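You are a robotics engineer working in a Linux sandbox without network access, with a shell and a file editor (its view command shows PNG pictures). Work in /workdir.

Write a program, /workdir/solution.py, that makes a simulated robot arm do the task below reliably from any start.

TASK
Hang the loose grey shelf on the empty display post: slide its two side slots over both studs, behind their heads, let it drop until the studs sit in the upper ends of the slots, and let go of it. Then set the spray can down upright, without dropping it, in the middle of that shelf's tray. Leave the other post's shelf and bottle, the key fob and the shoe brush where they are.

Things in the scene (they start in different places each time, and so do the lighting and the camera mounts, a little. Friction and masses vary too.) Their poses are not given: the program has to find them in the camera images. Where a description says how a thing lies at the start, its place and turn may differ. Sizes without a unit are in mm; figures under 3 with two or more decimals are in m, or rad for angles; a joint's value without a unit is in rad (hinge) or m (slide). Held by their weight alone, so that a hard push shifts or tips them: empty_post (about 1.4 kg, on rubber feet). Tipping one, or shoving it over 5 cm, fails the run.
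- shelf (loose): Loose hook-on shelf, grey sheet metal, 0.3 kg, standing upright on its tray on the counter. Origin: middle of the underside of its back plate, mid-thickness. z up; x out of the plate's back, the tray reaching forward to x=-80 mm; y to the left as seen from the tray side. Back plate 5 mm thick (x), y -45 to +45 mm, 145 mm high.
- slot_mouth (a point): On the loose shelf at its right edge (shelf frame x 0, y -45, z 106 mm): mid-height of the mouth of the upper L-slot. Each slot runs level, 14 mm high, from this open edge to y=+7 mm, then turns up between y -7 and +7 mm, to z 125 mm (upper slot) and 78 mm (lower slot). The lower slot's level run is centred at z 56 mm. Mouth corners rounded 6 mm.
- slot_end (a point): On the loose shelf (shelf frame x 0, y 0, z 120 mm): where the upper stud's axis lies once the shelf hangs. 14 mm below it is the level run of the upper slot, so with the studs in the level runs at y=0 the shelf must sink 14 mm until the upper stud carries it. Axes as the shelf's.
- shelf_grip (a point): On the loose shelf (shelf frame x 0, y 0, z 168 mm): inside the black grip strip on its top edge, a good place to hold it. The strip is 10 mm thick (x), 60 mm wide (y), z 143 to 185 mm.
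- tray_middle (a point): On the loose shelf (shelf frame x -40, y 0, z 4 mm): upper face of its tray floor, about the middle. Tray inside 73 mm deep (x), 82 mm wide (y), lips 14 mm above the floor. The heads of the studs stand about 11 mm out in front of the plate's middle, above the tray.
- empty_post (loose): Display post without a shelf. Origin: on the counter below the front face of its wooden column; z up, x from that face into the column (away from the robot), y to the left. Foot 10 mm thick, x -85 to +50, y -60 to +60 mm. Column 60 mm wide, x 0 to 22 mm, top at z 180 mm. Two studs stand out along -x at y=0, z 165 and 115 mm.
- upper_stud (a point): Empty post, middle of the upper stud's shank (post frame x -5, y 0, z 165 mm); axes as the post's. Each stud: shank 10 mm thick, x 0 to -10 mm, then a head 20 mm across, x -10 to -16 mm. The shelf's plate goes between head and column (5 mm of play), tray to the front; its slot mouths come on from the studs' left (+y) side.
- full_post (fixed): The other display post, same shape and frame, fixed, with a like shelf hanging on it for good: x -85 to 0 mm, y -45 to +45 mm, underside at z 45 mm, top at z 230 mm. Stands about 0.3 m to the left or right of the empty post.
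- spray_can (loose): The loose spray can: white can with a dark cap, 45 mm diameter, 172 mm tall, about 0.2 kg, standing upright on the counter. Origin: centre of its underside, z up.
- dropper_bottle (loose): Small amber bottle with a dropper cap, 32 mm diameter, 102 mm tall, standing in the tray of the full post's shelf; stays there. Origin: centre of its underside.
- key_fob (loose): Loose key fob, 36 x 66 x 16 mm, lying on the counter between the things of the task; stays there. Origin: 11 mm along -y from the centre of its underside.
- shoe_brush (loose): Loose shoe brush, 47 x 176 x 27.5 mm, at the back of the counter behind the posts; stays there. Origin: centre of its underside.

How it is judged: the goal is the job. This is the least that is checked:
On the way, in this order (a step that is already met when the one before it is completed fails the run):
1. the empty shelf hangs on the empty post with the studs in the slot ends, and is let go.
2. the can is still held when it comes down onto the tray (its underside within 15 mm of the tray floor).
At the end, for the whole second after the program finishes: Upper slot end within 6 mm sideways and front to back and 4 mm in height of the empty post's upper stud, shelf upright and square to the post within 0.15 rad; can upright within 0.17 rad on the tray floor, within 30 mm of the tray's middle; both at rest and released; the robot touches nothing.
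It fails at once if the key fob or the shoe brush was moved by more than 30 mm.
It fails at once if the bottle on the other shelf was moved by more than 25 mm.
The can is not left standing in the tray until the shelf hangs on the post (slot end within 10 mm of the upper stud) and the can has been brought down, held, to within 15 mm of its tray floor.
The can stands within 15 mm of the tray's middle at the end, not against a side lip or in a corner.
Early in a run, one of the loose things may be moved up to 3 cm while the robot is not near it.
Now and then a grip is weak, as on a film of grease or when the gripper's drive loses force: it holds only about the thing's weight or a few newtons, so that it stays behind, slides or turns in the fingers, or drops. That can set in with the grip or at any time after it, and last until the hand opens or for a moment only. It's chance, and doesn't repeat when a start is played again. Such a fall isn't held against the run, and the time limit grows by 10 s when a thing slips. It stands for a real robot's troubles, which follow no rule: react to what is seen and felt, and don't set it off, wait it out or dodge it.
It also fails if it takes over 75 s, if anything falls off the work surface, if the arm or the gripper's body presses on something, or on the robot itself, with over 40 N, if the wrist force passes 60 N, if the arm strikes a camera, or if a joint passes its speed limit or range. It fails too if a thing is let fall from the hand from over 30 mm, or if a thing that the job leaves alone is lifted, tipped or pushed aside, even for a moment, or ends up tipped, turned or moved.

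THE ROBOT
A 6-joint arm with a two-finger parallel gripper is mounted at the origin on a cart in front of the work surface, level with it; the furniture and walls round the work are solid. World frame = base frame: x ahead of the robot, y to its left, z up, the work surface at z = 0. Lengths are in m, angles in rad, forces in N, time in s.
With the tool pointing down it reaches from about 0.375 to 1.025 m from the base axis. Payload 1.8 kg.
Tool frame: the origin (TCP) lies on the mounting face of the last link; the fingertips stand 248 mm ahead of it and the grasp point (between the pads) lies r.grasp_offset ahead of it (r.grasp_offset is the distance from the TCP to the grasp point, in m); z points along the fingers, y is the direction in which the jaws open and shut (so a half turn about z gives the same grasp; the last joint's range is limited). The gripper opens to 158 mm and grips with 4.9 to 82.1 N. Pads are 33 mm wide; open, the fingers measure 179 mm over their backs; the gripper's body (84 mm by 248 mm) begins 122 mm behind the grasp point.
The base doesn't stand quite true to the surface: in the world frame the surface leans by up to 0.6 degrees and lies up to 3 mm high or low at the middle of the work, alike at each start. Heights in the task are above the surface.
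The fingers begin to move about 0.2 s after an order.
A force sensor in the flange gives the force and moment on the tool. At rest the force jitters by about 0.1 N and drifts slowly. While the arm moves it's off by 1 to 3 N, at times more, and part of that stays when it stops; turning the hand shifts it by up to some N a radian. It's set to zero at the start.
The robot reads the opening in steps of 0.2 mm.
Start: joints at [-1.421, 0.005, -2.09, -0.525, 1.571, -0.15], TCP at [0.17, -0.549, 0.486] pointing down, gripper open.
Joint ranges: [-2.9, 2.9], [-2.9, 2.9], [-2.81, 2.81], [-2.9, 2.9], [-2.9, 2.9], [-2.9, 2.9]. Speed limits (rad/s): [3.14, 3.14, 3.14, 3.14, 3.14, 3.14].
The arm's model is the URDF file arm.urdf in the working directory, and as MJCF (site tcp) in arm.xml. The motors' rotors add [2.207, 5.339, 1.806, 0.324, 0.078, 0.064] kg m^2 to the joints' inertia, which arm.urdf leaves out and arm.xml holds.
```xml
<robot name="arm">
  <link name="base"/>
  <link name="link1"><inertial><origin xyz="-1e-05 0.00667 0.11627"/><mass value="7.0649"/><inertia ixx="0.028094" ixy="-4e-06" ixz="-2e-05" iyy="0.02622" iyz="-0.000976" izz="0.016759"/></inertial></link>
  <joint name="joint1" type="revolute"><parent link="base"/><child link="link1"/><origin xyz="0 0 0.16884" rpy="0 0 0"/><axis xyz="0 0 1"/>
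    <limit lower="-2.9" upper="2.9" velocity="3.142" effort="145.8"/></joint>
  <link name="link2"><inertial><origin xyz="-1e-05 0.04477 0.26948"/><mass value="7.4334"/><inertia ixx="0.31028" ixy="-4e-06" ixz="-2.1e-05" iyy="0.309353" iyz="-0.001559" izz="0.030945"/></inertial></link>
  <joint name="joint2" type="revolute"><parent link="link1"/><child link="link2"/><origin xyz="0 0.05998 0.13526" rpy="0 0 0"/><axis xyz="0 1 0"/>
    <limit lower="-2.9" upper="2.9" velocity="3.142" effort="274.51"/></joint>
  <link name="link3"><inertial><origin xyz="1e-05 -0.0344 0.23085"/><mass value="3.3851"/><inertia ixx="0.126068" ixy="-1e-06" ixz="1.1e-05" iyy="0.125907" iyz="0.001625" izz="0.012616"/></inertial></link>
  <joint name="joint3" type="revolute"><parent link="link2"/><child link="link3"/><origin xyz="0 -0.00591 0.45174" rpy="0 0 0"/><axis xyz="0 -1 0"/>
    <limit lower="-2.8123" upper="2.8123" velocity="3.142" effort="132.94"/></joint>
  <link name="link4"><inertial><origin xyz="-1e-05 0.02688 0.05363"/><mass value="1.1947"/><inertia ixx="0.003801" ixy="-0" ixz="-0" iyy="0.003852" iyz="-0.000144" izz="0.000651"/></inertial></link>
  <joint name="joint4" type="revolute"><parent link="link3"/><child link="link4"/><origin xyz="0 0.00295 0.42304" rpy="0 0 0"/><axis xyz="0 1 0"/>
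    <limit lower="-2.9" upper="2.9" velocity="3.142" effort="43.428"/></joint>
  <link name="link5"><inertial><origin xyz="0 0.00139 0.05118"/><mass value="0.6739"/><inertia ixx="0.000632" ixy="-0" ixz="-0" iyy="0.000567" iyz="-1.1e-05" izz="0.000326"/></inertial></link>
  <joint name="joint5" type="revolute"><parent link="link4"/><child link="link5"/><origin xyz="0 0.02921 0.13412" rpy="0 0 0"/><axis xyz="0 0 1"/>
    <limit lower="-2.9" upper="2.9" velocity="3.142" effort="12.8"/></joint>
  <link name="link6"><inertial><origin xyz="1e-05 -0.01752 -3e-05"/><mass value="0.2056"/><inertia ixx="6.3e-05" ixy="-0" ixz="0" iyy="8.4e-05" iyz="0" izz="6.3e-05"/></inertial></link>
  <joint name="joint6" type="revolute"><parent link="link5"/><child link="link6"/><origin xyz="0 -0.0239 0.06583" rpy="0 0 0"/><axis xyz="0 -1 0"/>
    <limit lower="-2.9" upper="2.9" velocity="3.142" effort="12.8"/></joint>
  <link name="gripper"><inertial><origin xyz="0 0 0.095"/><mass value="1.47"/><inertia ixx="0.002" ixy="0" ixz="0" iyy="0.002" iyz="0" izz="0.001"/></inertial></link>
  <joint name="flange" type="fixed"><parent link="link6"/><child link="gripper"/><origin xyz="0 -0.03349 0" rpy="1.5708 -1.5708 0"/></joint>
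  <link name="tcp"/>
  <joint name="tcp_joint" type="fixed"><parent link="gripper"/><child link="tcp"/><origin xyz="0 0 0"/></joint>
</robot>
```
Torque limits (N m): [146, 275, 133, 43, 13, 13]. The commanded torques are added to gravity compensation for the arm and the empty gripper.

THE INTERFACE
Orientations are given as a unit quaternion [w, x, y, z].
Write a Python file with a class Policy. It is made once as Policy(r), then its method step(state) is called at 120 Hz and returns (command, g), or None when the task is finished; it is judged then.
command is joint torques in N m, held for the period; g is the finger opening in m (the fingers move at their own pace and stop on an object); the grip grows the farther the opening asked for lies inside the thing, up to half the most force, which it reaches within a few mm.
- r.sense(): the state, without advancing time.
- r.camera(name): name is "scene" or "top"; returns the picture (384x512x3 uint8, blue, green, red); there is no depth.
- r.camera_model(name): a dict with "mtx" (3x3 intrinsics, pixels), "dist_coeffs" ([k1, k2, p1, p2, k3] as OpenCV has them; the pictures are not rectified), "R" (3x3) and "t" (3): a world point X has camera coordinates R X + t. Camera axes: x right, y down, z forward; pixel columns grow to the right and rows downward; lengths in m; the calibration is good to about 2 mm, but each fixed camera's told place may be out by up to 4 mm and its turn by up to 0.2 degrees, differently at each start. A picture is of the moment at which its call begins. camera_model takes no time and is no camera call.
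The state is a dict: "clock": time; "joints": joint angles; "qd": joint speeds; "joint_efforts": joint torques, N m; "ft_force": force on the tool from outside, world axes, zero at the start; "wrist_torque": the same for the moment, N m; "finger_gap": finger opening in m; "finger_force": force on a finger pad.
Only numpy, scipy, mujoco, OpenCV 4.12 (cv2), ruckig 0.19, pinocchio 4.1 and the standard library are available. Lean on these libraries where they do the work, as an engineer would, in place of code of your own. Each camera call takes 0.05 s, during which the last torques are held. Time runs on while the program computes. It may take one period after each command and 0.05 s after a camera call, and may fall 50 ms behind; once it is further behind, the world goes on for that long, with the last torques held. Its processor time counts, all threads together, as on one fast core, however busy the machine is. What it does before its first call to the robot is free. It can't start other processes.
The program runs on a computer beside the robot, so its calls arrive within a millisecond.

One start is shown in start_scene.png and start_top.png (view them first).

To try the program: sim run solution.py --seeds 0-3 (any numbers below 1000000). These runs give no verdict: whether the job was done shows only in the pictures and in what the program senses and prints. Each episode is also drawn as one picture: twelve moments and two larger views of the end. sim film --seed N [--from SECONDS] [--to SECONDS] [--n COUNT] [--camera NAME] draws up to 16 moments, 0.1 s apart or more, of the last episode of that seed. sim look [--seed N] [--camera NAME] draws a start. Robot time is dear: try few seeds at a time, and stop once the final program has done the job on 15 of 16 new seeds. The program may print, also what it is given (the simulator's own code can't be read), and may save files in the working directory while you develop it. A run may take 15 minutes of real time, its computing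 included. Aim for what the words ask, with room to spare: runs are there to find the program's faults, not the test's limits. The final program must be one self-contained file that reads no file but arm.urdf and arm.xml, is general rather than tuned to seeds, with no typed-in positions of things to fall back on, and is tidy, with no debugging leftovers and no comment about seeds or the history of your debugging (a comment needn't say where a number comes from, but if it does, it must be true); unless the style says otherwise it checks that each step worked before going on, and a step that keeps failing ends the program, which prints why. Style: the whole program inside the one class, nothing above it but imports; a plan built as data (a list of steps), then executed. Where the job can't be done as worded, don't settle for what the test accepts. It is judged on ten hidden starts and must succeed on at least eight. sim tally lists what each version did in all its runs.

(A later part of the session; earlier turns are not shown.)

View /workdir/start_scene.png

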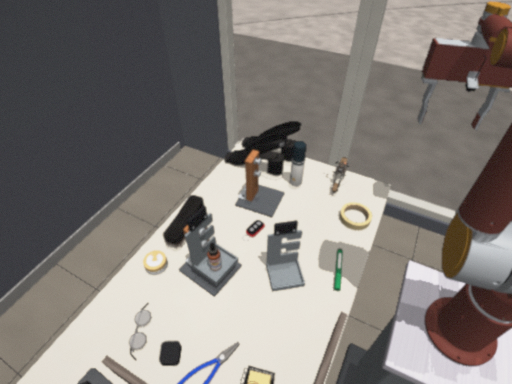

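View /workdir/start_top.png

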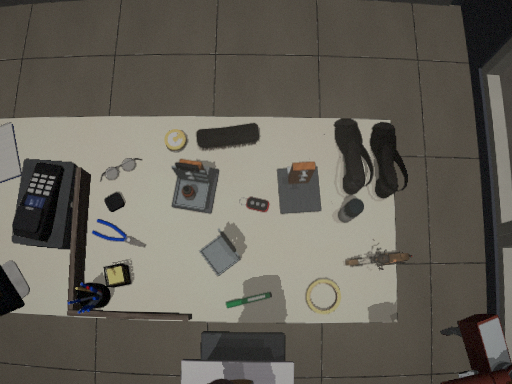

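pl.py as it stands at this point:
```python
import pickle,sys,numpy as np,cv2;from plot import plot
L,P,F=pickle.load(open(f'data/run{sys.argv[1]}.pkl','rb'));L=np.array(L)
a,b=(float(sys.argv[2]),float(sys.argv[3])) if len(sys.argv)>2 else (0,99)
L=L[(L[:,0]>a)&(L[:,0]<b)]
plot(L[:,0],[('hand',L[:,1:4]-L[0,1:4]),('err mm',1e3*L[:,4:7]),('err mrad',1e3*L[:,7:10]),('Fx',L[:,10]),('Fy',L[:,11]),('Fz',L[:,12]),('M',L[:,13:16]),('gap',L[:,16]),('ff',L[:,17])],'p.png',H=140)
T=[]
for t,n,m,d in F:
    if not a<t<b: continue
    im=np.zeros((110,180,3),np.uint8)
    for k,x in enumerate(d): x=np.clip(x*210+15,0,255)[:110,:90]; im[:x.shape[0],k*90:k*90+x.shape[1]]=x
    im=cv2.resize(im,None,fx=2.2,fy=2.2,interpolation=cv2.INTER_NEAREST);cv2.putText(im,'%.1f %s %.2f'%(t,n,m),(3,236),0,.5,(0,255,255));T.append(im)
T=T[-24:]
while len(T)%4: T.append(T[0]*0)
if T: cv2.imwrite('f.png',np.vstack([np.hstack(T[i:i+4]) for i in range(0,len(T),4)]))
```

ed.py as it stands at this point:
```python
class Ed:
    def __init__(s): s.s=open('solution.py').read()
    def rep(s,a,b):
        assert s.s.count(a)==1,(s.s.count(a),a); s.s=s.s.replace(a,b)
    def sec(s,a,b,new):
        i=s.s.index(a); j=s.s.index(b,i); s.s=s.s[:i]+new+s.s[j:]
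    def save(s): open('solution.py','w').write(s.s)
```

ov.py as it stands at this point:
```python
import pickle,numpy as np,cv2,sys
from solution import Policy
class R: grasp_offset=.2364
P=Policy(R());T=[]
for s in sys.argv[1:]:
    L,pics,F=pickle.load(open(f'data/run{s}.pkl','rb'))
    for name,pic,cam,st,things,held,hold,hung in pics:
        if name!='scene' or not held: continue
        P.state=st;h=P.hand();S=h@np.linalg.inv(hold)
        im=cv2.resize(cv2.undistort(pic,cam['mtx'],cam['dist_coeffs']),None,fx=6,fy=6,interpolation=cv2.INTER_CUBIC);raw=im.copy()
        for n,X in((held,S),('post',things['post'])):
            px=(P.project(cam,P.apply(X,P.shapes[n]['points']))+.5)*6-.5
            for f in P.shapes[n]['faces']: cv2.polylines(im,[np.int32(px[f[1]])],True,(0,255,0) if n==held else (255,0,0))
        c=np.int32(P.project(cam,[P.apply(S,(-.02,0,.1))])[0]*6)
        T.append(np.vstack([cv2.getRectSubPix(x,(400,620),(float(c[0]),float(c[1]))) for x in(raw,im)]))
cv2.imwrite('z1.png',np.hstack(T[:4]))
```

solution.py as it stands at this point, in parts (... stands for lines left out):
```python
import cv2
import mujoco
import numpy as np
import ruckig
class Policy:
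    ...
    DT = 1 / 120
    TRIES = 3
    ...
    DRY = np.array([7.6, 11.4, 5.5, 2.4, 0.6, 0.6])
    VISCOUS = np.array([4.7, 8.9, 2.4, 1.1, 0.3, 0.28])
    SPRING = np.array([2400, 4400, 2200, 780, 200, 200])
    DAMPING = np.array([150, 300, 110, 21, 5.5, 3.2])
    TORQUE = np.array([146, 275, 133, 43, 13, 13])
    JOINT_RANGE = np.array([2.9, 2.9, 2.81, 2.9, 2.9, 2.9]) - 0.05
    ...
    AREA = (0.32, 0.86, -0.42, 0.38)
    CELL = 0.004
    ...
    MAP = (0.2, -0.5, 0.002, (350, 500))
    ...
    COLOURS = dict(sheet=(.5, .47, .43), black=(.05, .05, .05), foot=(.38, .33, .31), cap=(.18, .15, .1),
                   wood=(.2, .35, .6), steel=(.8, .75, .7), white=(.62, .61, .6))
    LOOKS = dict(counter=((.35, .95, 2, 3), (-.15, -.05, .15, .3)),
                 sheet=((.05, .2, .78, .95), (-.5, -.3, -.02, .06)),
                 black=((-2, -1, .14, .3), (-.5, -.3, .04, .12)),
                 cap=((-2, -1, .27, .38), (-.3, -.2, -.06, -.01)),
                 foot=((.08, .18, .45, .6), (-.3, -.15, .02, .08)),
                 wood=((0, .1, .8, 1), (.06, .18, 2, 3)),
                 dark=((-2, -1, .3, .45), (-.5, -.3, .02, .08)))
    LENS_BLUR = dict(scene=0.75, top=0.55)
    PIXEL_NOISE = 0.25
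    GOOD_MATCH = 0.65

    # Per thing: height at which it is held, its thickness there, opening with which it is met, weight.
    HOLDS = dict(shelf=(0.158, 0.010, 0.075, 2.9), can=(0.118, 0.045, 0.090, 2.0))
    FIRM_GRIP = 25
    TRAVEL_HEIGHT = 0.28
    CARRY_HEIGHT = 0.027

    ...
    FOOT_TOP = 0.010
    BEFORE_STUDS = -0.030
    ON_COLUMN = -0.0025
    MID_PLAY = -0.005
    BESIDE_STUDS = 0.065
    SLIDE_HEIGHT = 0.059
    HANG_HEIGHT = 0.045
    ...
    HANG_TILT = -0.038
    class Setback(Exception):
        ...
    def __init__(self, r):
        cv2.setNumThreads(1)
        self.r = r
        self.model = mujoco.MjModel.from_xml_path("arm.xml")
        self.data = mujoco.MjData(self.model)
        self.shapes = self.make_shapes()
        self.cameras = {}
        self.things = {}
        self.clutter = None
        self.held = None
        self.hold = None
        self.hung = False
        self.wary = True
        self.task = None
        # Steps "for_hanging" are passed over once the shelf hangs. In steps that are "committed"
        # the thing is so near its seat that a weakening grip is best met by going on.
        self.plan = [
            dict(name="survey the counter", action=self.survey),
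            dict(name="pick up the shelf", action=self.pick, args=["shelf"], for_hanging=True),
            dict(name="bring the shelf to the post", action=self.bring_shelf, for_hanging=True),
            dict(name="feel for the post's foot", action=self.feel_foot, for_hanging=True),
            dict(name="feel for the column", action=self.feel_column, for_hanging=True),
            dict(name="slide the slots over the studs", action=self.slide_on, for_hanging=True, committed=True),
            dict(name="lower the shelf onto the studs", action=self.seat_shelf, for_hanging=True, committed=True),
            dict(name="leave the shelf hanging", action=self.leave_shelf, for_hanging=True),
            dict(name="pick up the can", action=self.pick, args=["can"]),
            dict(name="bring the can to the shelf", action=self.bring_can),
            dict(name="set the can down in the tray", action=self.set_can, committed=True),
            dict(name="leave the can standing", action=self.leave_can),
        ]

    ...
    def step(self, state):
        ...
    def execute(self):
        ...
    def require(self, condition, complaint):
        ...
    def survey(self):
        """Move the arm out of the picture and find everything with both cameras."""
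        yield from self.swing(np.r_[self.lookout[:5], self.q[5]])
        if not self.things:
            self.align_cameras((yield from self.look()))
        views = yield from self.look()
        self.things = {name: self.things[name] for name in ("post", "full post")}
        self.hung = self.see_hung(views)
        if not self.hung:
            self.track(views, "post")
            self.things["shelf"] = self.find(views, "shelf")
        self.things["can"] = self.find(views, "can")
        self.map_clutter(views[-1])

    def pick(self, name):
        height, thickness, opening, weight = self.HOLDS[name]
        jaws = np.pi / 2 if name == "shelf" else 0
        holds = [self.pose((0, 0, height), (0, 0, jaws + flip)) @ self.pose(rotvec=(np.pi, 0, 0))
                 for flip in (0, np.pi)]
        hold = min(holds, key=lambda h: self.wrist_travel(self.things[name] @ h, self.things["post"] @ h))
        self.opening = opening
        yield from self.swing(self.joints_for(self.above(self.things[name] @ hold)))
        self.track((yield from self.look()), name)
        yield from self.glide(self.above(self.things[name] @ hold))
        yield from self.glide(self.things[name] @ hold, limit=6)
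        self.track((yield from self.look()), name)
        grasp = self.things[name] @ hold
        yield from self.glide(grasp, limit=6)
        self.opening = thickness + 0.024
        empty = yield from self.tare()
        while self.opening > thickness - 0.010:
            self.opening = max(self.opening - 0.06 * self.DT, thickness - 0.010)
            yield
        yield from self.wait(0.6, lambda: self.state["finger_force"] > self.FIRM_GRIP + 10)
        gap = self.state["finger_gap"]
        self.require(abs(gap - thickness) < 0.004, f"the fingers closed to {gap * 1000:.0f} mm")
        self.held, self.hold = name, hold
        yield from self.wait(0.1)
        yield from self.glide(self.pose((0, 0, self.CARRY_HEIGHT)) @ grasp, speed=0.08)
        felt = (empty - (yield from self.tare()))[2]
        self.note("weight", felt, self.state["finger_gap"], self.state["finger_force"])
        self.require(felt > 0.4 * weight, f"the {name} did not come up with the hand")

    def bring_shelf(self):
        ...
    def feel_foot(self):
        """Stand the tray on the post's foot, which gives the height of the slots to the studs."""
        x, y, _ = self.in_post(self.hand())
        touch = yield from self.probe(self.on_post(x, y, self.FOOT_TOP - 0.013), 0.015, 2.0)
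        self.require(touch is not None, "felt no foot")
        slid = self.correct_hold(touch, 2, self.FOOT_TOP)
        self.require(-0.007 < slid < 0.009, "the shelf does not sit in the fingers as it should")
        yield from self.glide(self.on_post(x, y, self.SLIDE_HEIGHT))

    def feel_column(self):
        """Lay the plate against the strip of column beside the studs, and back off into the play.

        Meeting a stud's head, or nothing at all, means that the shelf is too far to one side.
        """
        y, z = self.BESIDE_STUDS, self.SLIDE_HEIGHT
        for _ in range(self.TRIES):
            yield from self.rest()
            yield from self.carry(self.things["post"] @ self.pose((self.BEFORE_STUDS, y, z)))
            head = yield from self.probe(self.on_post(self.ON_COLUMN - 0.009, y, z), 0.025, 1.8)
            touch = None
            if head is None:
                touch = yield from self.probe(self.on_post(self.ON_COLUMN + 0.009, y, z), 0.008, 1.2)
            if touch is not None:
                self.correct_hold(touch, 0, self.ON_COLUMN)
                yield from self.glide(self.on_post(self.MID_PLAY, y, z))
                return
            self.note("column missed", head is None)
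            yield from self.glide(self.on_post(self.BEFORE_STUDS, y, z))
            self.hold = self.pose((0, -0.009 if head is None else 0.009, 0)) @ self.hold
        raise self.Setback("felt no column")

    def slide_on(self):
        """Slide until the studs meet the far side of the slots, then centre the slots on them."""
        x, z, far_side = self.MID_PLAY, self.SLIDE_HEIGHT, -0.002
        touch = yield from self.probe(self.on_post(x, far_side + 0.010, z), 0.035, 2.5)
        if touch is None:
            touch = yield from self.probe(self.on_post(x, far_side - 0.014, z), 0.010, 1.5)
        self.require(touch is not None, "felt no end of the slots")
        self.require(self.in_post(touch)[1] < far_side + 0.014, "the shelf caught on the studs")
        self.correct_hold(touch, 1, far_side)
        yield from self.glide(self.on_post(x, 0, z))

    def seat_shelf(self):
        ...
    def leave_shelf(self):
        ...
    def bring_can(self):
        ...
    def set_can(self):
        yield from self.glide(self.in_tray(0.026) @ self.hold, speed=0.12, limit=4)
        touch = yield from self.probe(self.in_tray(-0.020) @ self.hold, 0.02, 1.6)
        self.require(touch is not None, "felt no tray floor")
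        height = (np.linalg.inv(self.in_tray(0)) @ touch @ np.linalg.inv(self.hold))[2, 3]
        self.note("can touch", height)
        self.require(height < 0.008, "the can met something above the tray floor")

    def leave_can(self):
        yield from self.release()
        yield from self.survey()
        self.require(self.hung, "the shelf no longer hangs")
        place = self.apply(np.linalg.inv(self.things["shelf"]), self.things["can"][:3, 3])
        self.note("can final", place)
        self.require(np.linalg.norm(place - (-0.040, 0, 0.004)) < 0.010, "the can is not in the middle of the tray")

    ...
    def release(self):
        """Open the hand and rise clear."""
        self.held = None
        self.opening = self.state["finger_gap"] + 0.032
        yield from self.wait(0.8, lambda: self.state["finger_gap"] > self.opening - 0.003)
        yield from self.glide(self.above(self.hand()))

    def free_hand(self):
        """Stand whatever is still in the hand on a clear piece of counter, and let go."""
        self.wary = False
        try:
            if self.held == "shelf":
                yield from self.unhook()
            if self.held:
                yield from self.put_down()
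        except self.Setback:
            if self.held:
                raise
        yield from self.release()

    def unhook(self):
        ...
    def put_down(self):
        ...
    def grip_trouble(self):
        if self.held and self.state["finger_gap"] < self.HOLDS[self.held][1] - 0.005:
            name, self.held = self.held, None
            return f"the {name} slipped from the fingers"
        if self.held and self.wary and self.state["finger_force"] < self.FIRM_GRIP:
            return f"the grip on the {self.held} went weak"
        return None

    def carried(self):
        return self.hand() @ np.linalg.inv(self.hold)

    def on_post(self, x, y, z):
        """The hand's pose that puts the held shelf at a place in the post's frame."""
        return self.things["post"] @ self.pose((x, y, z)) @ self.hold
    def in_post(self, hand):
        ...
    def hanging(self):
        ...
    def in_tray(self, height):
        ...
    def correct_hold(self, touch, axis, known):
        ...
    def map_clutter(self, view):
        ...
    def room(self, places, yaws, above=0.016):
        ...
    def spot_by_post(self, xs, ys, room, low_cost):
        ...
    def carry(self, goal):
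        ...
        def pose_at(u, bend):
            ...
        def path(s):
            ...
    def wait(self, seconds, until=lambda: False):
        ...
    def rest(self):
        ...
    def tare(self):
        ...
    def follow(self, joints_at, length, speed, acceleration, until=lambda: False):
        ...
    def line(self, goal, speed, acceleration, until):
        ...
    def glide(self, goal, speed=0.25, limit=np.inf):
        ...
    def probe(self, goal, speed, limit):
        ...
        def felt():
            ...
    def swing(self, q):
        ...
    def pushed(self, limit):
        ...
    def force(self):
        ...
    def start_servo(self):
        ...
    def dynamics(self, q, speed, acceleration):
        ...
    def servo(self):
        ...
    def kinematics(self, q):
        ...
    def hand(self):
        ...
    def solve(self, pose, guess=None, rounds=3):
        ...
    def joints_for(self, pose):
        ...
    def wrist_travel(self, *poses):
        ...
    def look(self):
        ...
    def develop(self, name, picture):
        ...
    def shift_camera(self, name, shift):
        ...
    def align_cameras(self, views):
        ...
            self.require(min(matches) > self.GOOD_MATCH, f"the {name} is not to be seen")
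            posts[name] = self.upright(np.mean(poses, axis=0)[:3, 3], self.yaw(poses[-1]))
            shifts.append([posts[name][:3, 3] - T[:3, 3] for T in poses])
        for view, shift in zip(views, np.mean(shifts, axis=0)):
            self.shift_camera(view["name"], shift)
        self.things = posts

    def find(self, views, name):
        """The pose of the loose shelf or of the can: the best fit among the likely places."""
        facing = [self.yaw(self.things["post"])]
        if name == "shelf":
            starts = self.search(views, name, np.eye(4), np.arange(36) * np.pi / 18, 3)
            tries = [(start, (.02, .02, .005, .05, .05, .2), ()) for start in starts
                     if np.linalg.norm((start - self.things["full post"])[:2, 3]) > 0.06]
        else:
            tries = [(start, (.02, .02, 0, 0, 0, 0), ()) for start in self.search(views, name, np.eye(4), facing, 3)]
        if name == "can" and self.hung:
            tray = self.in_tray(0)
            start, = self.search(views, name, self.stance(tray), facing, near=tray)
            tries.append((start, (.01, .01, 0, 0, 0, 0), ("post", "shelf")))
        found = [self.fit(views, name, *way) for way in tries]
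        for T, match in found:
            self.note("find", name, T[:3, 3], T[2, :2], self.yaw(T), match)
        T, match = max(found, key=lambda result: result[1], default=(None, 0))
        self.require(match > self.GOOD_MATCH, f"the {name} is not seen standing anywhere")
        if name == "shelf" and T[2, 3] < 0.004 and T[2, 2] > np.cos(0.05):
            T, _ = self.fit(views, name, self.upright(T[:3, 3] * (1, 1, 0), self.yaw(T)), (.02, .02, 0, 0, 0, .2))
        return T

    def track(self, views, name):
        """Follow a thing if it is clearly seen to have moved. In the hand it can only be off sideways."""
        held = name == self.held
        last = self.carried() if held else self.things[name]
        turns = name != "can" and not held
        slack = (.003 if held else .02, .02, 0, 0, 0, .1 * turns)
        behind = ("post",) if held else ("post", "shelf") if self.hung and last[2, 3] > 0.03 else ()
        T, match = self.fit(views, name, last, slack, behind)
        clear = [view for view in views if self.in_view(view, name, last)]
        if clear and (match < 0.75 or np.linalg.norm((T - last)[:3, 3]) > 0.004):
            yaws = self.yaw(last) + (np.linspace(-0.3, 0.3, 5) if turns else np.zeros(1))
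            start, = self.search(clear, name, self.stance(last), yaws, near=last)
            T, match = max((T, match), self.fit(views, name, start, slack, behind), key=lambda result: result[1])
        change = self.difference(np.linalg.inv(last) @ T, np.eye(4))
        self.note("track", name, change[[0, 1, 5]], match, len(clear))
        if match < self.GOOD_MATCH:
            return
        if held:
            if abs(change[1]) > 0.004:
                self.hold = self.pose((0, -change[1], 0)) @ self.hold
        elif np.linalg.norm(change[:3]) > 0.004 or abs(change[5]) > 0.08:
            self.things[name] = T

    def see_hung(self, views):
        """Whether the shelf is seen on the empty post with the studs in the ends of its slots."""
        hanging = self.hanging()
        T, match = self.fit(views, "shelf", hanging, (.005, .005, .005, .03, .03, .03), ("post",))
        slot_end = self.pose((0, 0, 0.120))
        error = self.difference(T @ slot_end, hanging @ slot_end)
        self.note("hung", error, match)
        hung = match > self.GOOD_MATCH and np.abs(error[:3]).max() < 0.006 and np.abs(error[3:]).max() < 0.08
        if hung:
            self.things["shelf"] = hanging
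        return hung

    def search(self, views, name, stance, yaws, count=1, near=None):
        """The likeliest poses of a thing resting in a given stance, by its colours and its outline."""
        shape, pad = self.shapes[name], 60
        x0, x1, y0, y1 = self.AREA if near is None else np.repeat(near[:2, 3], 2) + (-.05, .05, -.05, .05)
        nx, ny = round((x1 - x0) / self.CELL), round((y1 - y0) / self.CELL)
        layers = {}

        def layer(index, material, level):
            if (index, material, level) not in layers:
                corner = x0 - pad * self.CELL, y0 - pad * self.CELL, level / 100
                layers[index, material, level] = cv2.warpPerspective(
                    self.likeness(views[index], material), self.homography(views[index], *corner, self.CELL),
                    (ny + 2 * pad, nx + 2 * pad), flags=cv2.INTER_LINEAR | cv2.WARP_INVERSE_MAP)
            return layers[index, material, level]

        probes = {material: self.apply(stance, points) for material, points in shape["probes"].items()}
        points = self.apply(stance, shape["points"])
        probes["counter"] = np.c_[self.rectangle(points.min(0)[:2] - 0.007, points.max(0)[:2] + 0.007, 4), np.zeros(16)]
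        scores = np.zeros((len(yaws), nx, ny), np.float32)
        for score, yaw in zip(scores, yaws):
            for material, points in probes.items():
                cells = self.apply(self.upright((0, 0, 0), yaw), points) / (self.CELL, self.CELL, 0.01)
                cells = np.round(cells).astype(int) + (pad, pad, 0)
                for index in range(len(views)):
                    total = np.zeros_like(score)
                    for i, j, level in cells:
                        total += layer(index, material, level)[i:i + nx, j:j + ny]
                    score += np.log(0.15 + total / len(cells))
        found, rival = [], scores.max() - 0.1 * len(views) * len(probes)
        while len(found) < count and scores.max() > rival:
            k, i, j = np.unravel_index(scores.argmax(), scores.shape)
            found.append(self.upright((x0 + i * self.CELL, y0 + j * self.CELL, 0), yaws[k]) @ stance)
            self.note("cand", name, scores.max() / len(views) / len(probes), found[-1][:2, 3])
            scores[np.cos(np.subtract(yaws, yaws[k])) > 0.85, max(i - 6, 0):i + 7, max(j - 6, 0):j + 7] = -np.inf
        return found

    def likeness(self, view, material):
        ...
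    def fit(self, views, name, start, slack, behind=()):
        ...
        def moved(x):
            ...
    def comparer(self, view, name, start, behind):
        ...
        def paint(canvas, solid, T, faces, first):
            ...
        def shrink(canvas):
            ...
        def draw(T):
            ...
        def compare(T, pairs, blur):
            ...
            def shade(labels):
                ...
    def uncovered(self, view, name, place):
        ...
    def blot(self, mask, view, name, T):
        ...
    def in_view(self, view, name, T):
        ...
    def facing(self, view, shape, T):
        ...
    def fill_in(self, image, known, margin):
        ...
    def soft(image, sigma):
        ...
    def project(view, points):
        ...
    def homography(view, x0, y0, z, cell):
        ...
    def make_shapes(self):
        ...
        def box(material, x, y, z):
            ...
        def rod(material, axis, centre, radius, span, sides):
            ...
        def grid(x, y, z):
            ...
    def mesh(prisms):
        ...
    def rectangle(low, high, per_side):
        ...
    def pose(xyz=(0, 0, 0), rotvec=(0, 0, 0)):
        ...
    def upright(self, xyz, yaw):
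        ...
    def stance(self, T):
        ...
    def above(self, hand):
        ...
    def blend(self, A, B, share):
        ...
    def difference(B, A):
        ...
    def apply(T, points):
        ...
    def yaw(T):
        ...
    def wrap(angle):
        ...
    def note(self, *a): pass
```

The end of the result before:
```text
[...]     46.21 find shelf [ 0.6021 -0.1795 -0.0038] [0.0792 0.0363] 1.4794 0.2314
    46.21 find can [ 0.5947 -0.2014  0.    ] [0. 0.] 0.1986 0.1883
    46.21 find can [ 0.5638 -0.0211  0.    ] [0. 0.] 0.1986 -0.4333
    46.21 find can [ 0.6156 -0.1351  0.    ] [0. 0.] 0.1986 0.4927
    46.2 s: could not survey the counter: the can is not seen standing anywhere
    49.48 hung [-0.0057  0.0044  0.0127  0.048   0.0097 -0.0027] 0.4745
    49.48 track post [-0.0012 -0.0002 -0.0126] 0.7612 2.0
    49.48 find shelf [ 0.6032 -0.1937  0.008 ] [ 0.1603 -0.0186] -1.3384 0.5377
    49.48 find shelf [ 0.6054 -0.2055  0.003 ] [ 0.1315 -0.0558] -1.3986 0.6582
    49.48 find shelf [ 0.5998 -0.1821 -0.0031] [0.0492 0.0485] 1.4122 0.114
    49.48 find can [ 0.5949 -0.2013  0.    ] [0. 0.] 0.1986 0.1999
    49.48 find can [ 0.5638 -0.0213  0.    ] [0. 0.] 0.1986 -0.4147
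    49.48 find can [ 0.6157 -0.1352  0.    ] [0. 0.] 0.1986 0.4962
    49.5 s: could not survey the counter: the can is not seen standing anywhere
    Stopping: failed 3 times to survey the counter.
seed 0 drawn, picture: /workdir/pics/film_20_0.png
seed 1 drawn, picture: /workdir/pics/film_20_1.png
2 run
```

```bash
cd /workdir; python pl.py 1 26 41; cp f.png f1.png; python pl.py 0 11 39.5
```

View /workdir/pics/film_20_0.png

View /workdir/p.png

View /workdir/f1.png

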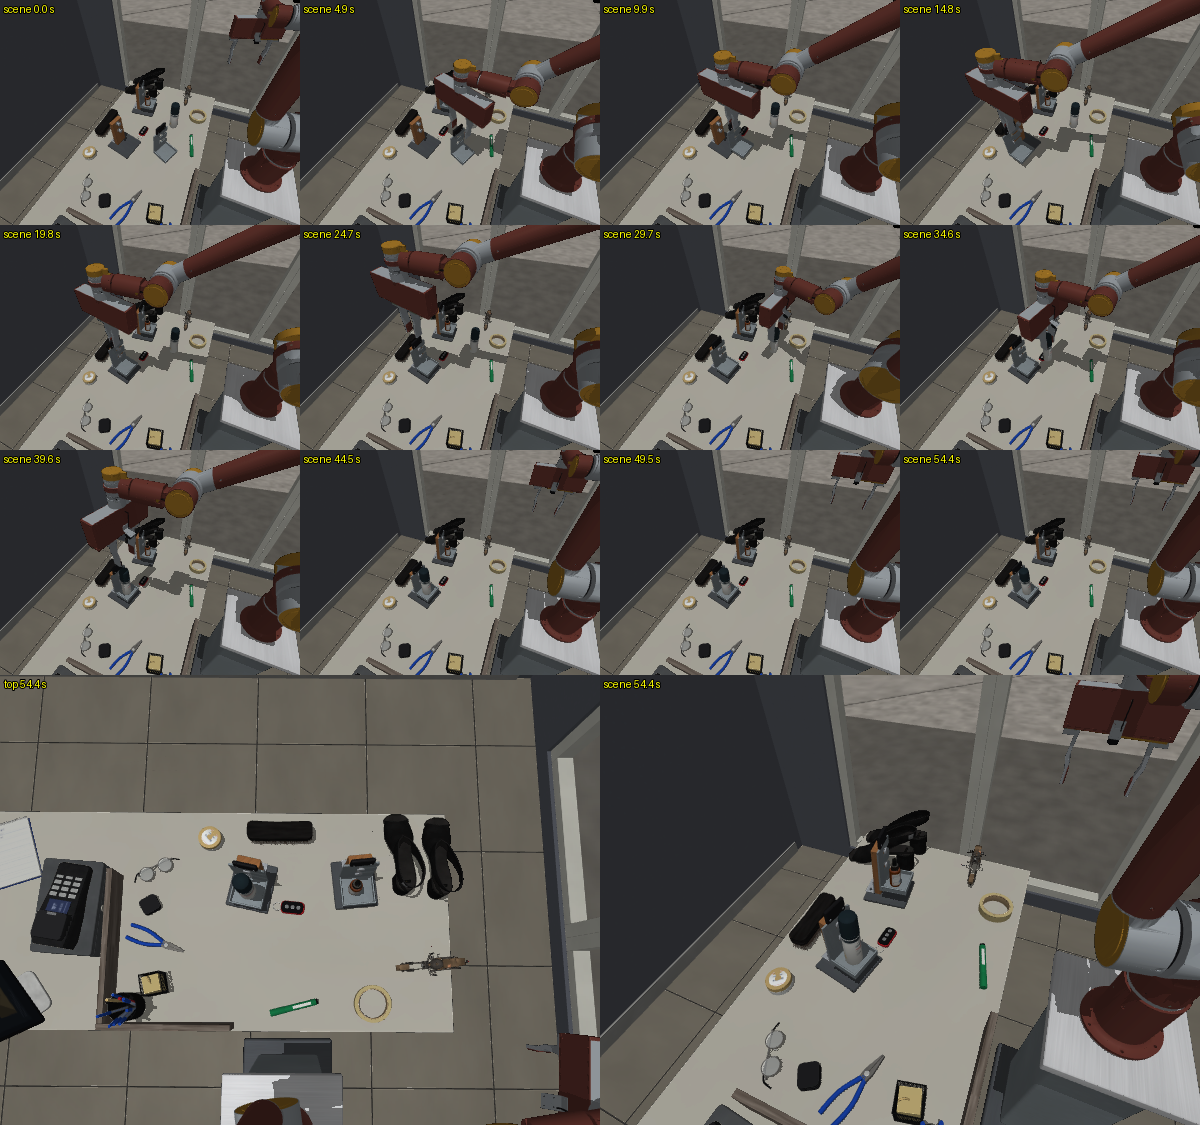

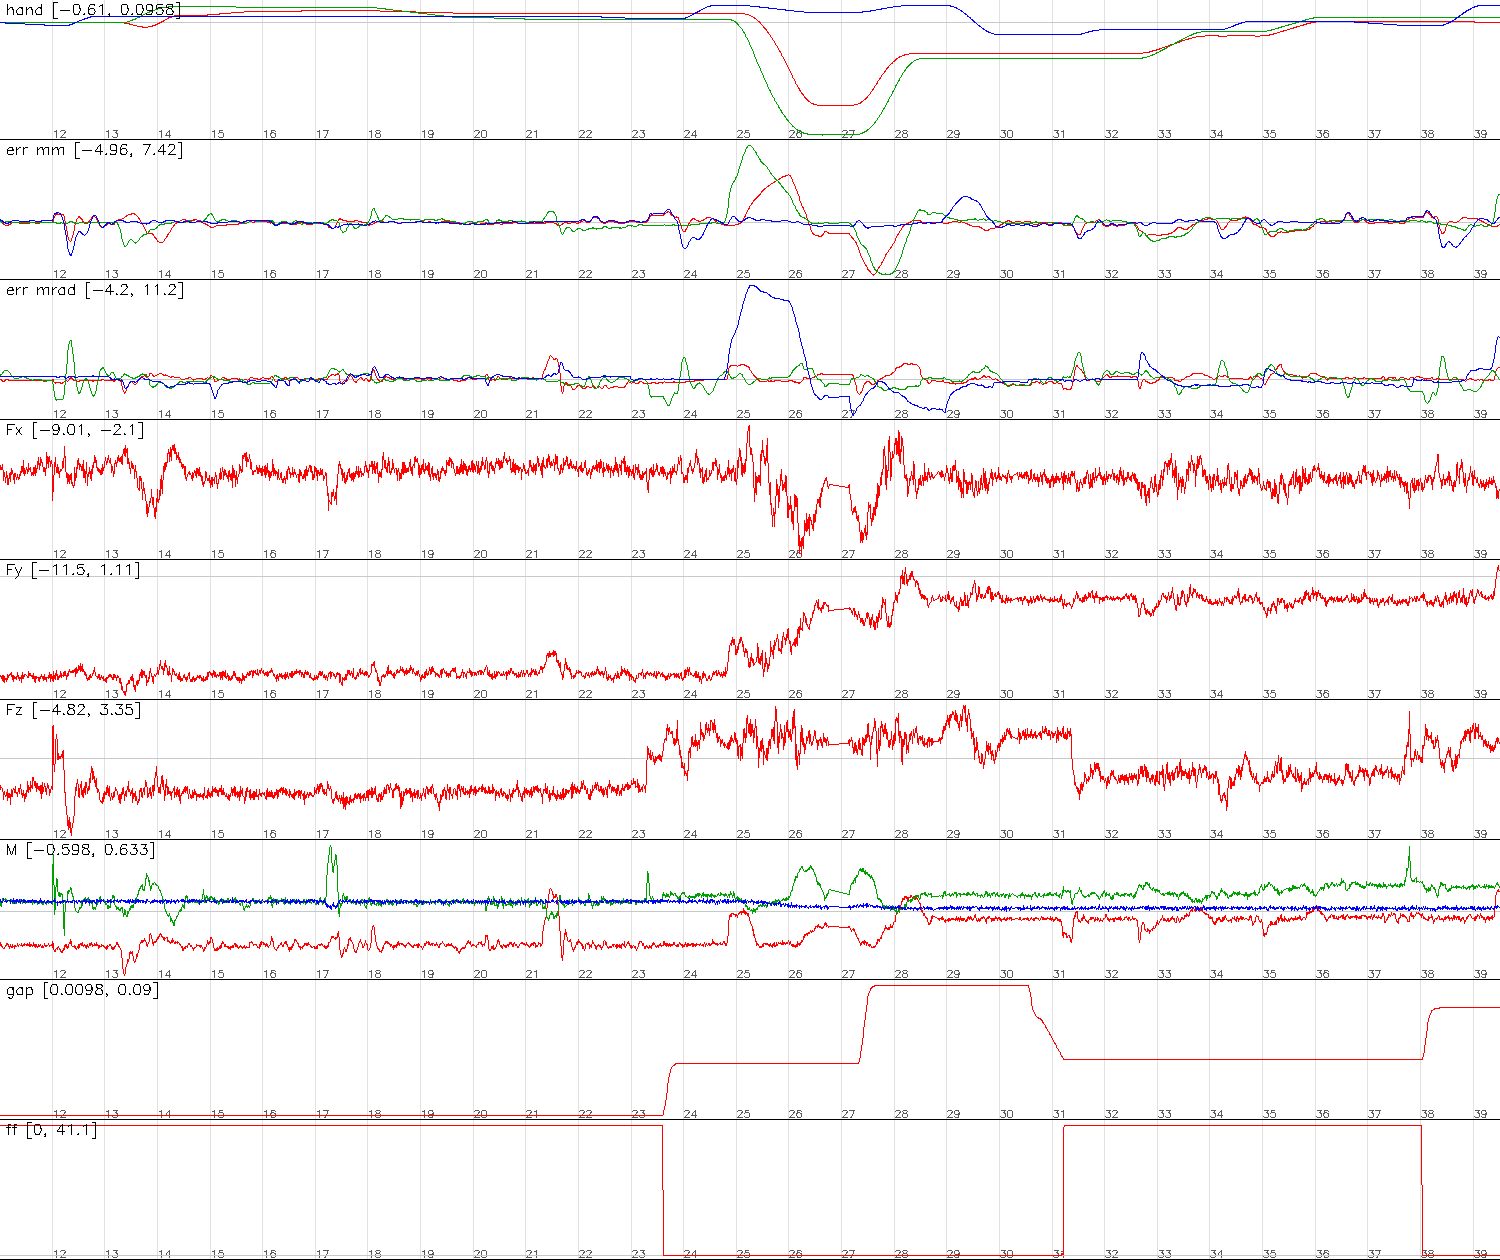

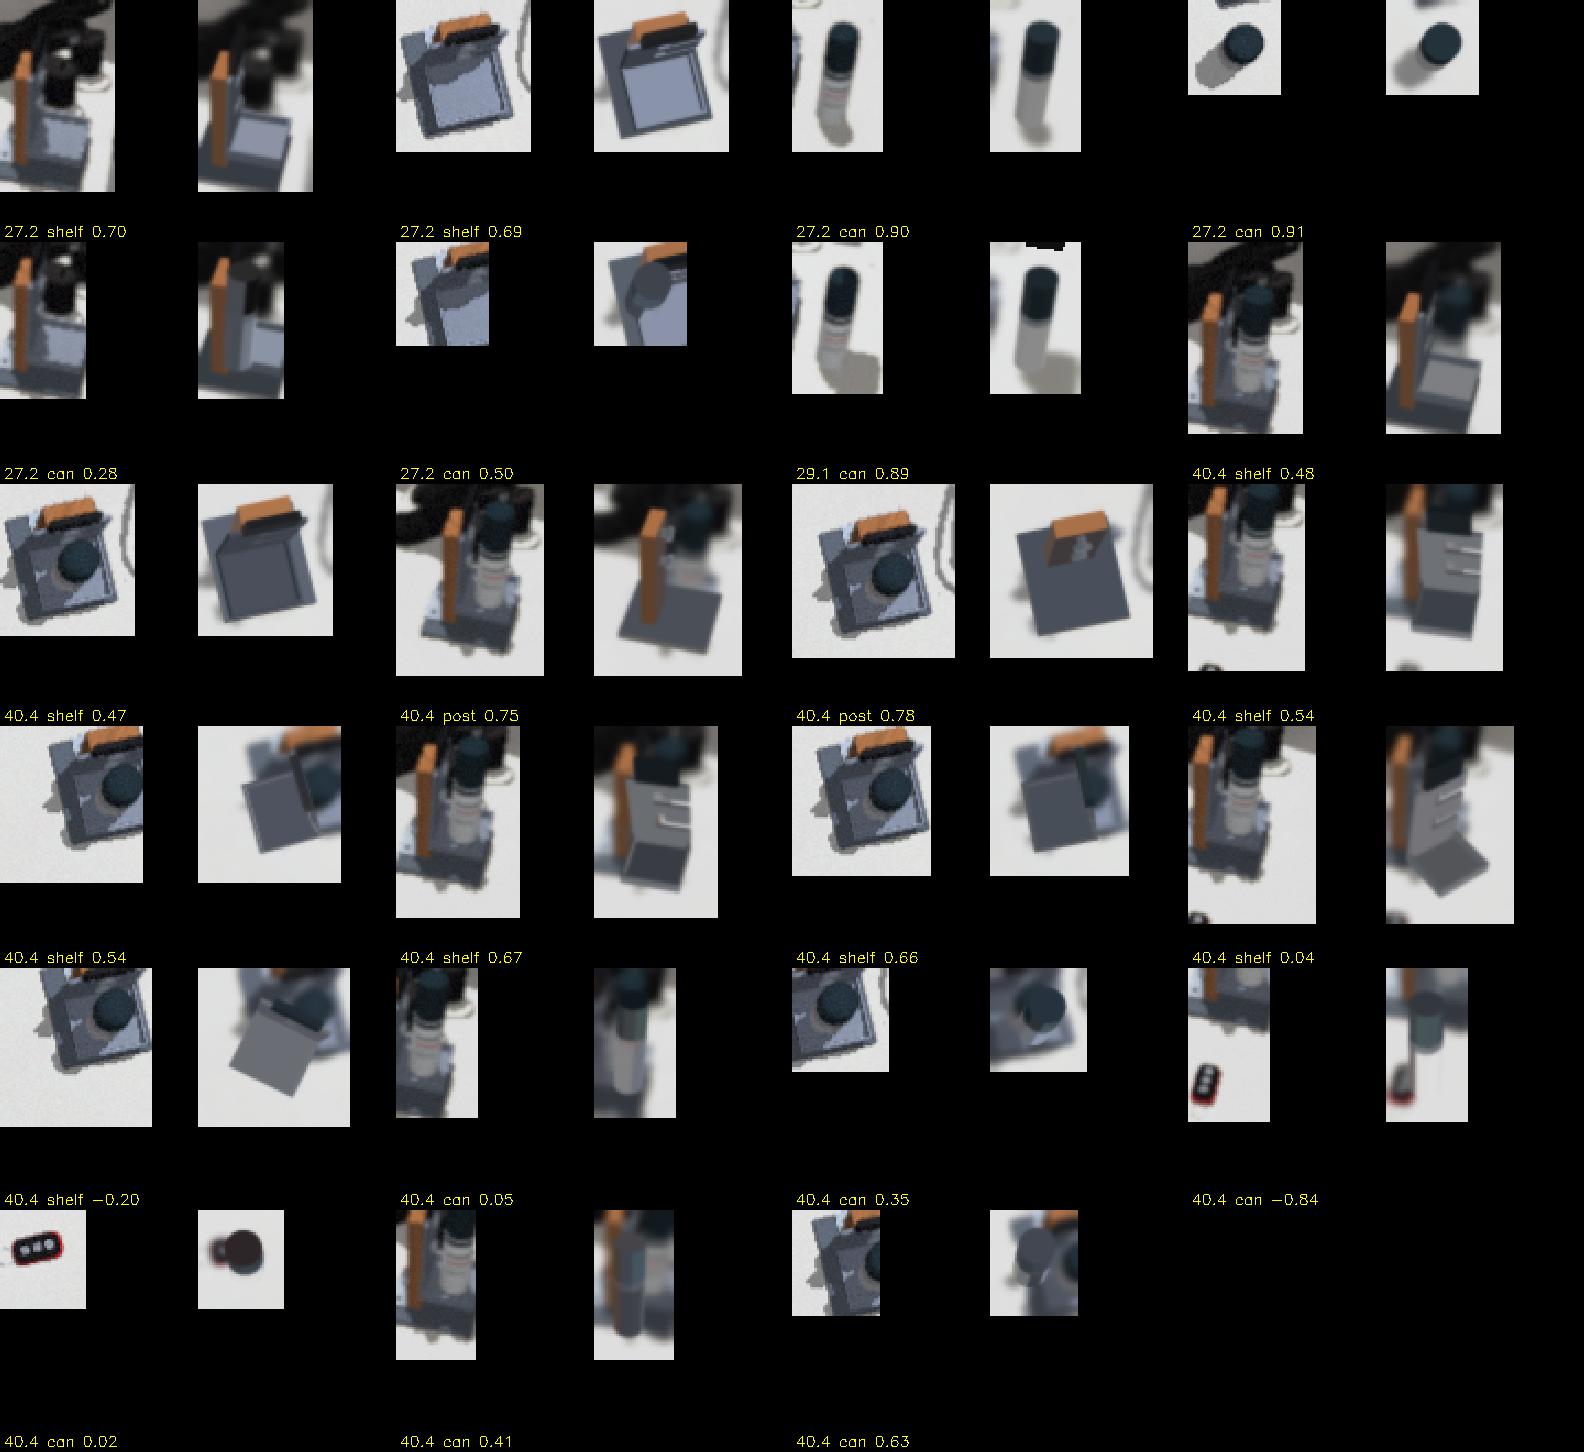

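```bash
cd /workdir; python - <<'E'
from ed import Ed
e=Ed()
e.rep("    GOOD_MATCH = 0.65\n","    # The least match for a thing on the open counter, and for one in front of the grey post.\n    GOOD_MATCH = 0.68\n    FAIR_MATCH = 0.45\n")
e.rep("        self.wary = True\n","        self.wary = True\n        self.weakened = False\n        self.empty = None\n")
e.sec('''        self.hung = self.see_hung(views)
''','''        self.things["can"] = self.find''','''        self.hung = self.hung or self.see_hung(views)
        if self.hung:
            self.things["shelf"] = self.hanging()
        else:
            self.track(views, "post")
            self.things["shelf"] = self.find_shelf(views)
''')
e.rep('self.find(views, "can")','self.find_can(views)')
e.sec("    def find(self","    def track(",'''    def find_shelf(self, views):
        """The loose shelf's pose. After a slip it may stand askew on the edge of something."""
        found = [self.fit(views, "shelf", start, (.02, .02, .005, .08, .08, .2), ("post",))
                 for start in self.search(views, "shelf", np.eye(4), np.arange(36) * np.pi / 18, 3)
                 if np.linalg.norm((start - self.things["full post"])[:2, 3]) > 0.06]
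        for T, match in found: self.note("find", "shelf", T[:3, 3], T[2, :2], self.yaw(T), match)
        T, match = self.best(found)
        self.require(match > (self.FAIR_MATCH if self.at_post(T) else self.GOOD_MATCH),
                     "the shelf is not seen standing anywhere")
        if T[2, 3] < 0.004 and T[2, 2] > np.cos(0.05):
            flat = self.upright(T[:3, 3] * (1, 1, 0), self.yaw(T))
            T, _ = self.fit(views, "shelf", flat, (.02, .02, 0, 0, 0, .2), ("post",))
        return T

    def find_can(self, views):
        """The can's pose, on the counter or in the tray of the hanging shelf."""
        facing, slack = [self.yaw(self.things["post"])], (.02, .02, 0, 0, 0, 0)
        found = [self.fit(views, "can", start, slack) for start in self.search(views, "can", np.eye(4), facing, 3)]
        if self.hung:
            tray = self.in_tray(0)
            for start in [tray] + self.search(views, "can", self.stance(tray), facing, near=tray):
                T, match = self.fit(views, "can", start, slack, ("post", "shelf"))
                if np.abs(T - tray)[:2, 3].max() < 0.025:
                    found.append((T, match))
        for T, match in found: self.note("find", "can", T[:3, 3], match)
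        T, match = self.best(found)
        self.require(match > (self.FAIR_MATCH if self.at_post(T) else self.GOOD_MATCH),
                     "the can is not seen standing anywhere")
        return T

    def at_post(self, T):
        return np.linalg.norm(self.apply(np.linalg.inv(self.things["post"]), T[:3, 3])[:2] - (-0.04, 0)) < 0.1

    @staticmethod
    def best(fits):
        return max(fits, key=lambda fit: fit[1], default=(np.eye(4), 0))

''')
e.rep("max((T, match), self.fit(views, name, start, slack, behind), key=lambda result: result[1])","self.best([(T, match), self.fit(views, name, start, slack, behind)])")
e.sec("        hung = match > self.GOOD_MATCH","    def search(","""        return match > self.FAIR_MATCH and np.abs(error[:3]).max() < 0.006 and np.abs(error[3:]).max() < 0.08

""")
e.rep('''        self.require(self.hung, "the shelf no longer hangs")
''','')
# low column touch
e.rep("        yield from self.glide(self.on_post(x, y, self.SLIDE_HEIGHT))\n\n    def feel_column","        yield from self.glide(self.on_post(x, y, self.CARRY_HEIGHT))\n\n    def feel_column")
e.rep("y, z = self.BESIDE_STUDS, self.SLIDE_HEIGHT\n","y, z = self.BESIDE_STUDS, self.CARRY_HEIGHT\n")
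e.rep('''        touch = yield from self.probe(self.on_post(x, far_side + 0.010, z), 0.035, 2.5)
''','''        yield from self.glide(self.on_post(x, self.BESIDE_STUDS, z), speed=0.06, limit=4)
        touch = yield from self.probe(self.on_post(x, far_side + 0.008, z), 0.045, 2.5)
''')
e.rep('''        empty = yield from self.tare()
''','''        self.empty = yield from self.tare()
''')
e.rep("self.held, self.hold = name, hold","self.held, self.hold, self.weakened = name, hold, False")
e.rep('''        felt = (empty - (yield from self.tare()))[2]
        self.note("weight", felt, self.state["finger_gap"], self.state["finger_force"])
        self.require(felt > 0.4 * weight, f"the {name} did not come up with the hand")
''','''        self.require((yield from self.weigh()) > 0.4, f"the {name} did not come up with the hand")
''')
e.rep("height, thickness, opening, weight = self.HOLDS[name]","height, thickness, opening, _ = self.HOLDS[name]")
e.rep('''        self.require(height < 0.008, "the can met something above the tray floor")
''','''        self.require(height < 0.009, "the can met something above the tray floor")
        self.require(not self.weakened, "the grip went weak on the way down")
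''')
e.sec("    def free_hand(self):","    def carried(",'''    def weigh(self):
        """The share of the held thing's usual weight that the hand feels."""
        share = (self.empty - (yield from self.tare()))[2] / self.HOLDS[self.held][3]
        self.note("weight", share, self.state["finger_gap"], self.state["finger_force"])
        return share

    def free_hand(self):
        """Leave whatever is still in the hand where something carries it, and let go."""
        self.wary = False
        try:
            if self.held:
                x, y, z = self.in_post(self.hand())
                on_studs = self.held == "shelf" and x > self.BEFORE_STUDS / 2 and abs(y) < 0.012
                if not (on_studs and self.weakened):
                    yield from self.back_away(x, y, z)
                    yield from self.put_down()
        except self.Setback:
            if self.held:
                raise
        yield from self.release()

    def back_away(self, x, y, z):
        """Take the shelf back off the studs and away from the column, if it is there."""
        if self.held == "shelf" and x > self.BEFORE_STUDS + 0.008 and abs(y) < 0.07:
            if y < self.BESIDE_STUDS - 0.005:
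                z = self.SLIDE_HEIGHT
                yield from self.glide(self.on_post(x, y, z), speed=0.03, limit=7)
                yield from self.glide(self.on_post(x, self.BESIDE_STUDS, z), speed=0.05, limit=7)
            yield from self.glide(self.on_post(self.BEFORE_STUDS, self.BESIDE_STUDS, z))

    def put_down(self):
        """Lower the held thing until it stands: on a clear piece of counter, if it still hangs free."""
        now = self.carried()
        over_tray = self.hung and np.linalg.norm((now - self.in_tray(0))[:2, 3]) < 0.015
        if not over_tray and (yield from self.weigh()) > 0.7:
            yield from self.rest()
            steps = np.linspace(-0.2, 0.2, 41)
            shifts = np.array([(x, y, 0) for x in steps for y in steps])
            places = now[:3, 3] + shifts
            room = np.minimum(*self.room(places, self.yaw(now), above=0))
            lack = np.maximum(0.012 - room, 0) + np.maximum(0.40 - np.hypot(*places.T[:2]), 0)
            shift = shifts[np.argmin(np.linalg.norm(shifts, axis=1) + 50 * lack)]
            if shift.any():
                yield from self.carry(self.upright(now[:3, 3] + shift, self.yaw(now)))
        ground = self.in_tray(-0.005) if over_tray else self.pose((0, 0, -0.005 - now[2, 3])) @ self.carried()
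        yield from self.probe(ground @ self.hold, 0.04, 2.0)

    def grip_trouble(self):
        if self.held and self.state["finger_gap"] < self.HOLDS[self.held][1] - 0.005:
            name, self.held = self.held, None
            return f"the {name} slipped from the fingers"
        if self.held and self.state["finger_force"] < self.FIRM_GRIP:
            self.weakened = True
            if self.wary:
                return f"the grip on the {self.held} went weak"
        return None

''')
e.rep('''        self.weakened''','''        self.weakened''') if 0 else 0
e.save()
E
cat > re.py_ <<'E'
E
rm re.py_; cat > resurvey.py <<'E'
import pickle,numpy as np,sys,time,cv2
from solution import Policy
np.set_printoptions(precision=4,suppress=True,linewidth=170)
class R: grasp_offset=.2364
for s in sys.argv[1:]:
    L,pics,F=pickle.load(open(f'data/run{s}.pkl','rb'))
    for a,b in zip(pics[2::2],pics[3::2]):
        st=a[3]
        if st['joints'][0]>-1.3: continue
        r=R();r.camera=lambda n:(a if n=='scene' else b)[1];P=Policy(r);P.state=st;P.start_servo()
        for n,x in(('scene',a),('top',b)):
            c=dict(x[2]);c['maps']=cv2.initUndistortRectifyMap(c['mtx'],c['dist_coeffs'],None,c['mtx'],(512,384),cv2.CV_32FC1);P.cameras[n]=c
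        P.things=dict(a[4]);P.hung=a[7]
        P.note=lambda *a:print('  ',*[x if isinstance(x,str) else np.round(x,4) for x in a]) if a[0] in('find','hung') else 0
        print(s,st['clock'],P.hung)
        try:
            for _ in P.survey(): pass
            if P.hung: print('   in shelf',P.apply(np.linalg.inv(P.things['shelf']),P.things['can'][:3,3]))
        except P.Setback as e: print('   ',e)
        if st['clock']>40: break
E
OPENBLAS_NUM_THREADS=1 python resurvey.py 0 1
```

```text
0 0.65 False
   hung [ 0.0069 -0.0023 -0.0279 -0.0132 -0.12    0.1209] -0.7259
   find shelf [ 0.4734  0.0414 -0.0017] [0.0133 0.005 ] -0.4029 0.8394
   find can [ 0.4508 -0.127   0.    ] 0.9067
0 26.7667 False
   hung [ 0.002  -0.0009  0.0003  0.0049  0.0156  0.0129] 0.8189
   find can [ 0.4501 -0.1268  0.    ] 0.9081
   find can [0.6376 0.1036 0.0477] -2.0192
   in shelf [-0.1671 -0.2569 -0.0387]
0 41.3667 True
   find can [0.6253 0.0969 0.    ] 0.5742
   find can [0.6498 0.0428 0.    ] 0.1157
   find can [0.6457 0.1003 0.    ] 0.2907
   find can [0.6297 0.0958 0.0475] 0.8422
   find can [0.6295 0.0959 0.0478] 0.8398
   in shelf [-0.0396  0.      0.004 ]
1 0.575 False
   hung [-0.0106  0.0133  0.0122 -0.0546 -0.0565  0.1058] -0.0096
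   find shelf [0.441  0.1603 0.0004] [-0.0127 -0.0084] -3.0578 0.8729
   find can [ 0.4898 -0.1573  0.    ] 0.9049
1 27.2 False
   hung [ 0.0011 -0.0009 -0.0007  0.0019  0.0145  0.0136] 0.6947
   find can [ 0.4898 -0.1572  0.    ] 0.9059
   find can [ 0.6048 -0.1691  0.0477] 0.3192
   in shelf [-0.1451  0.0507 -0.0395]
1 40.4333 True
   find can [ 0.5949 -0.2012  0.    ] 0.2011
   find can [ 0.5638 -0.0213  0.    ] -0.4119
   find can [ 0.6161 -0.1352  0.    ] 0.5207
   find can [ 0.6004 -0.1853  0.0475] 0.759
   find can [ 0.6002 -0.1849  0.0478] 0.7566
   in shelf [-0.0405  0.0014  0.004 ]
```

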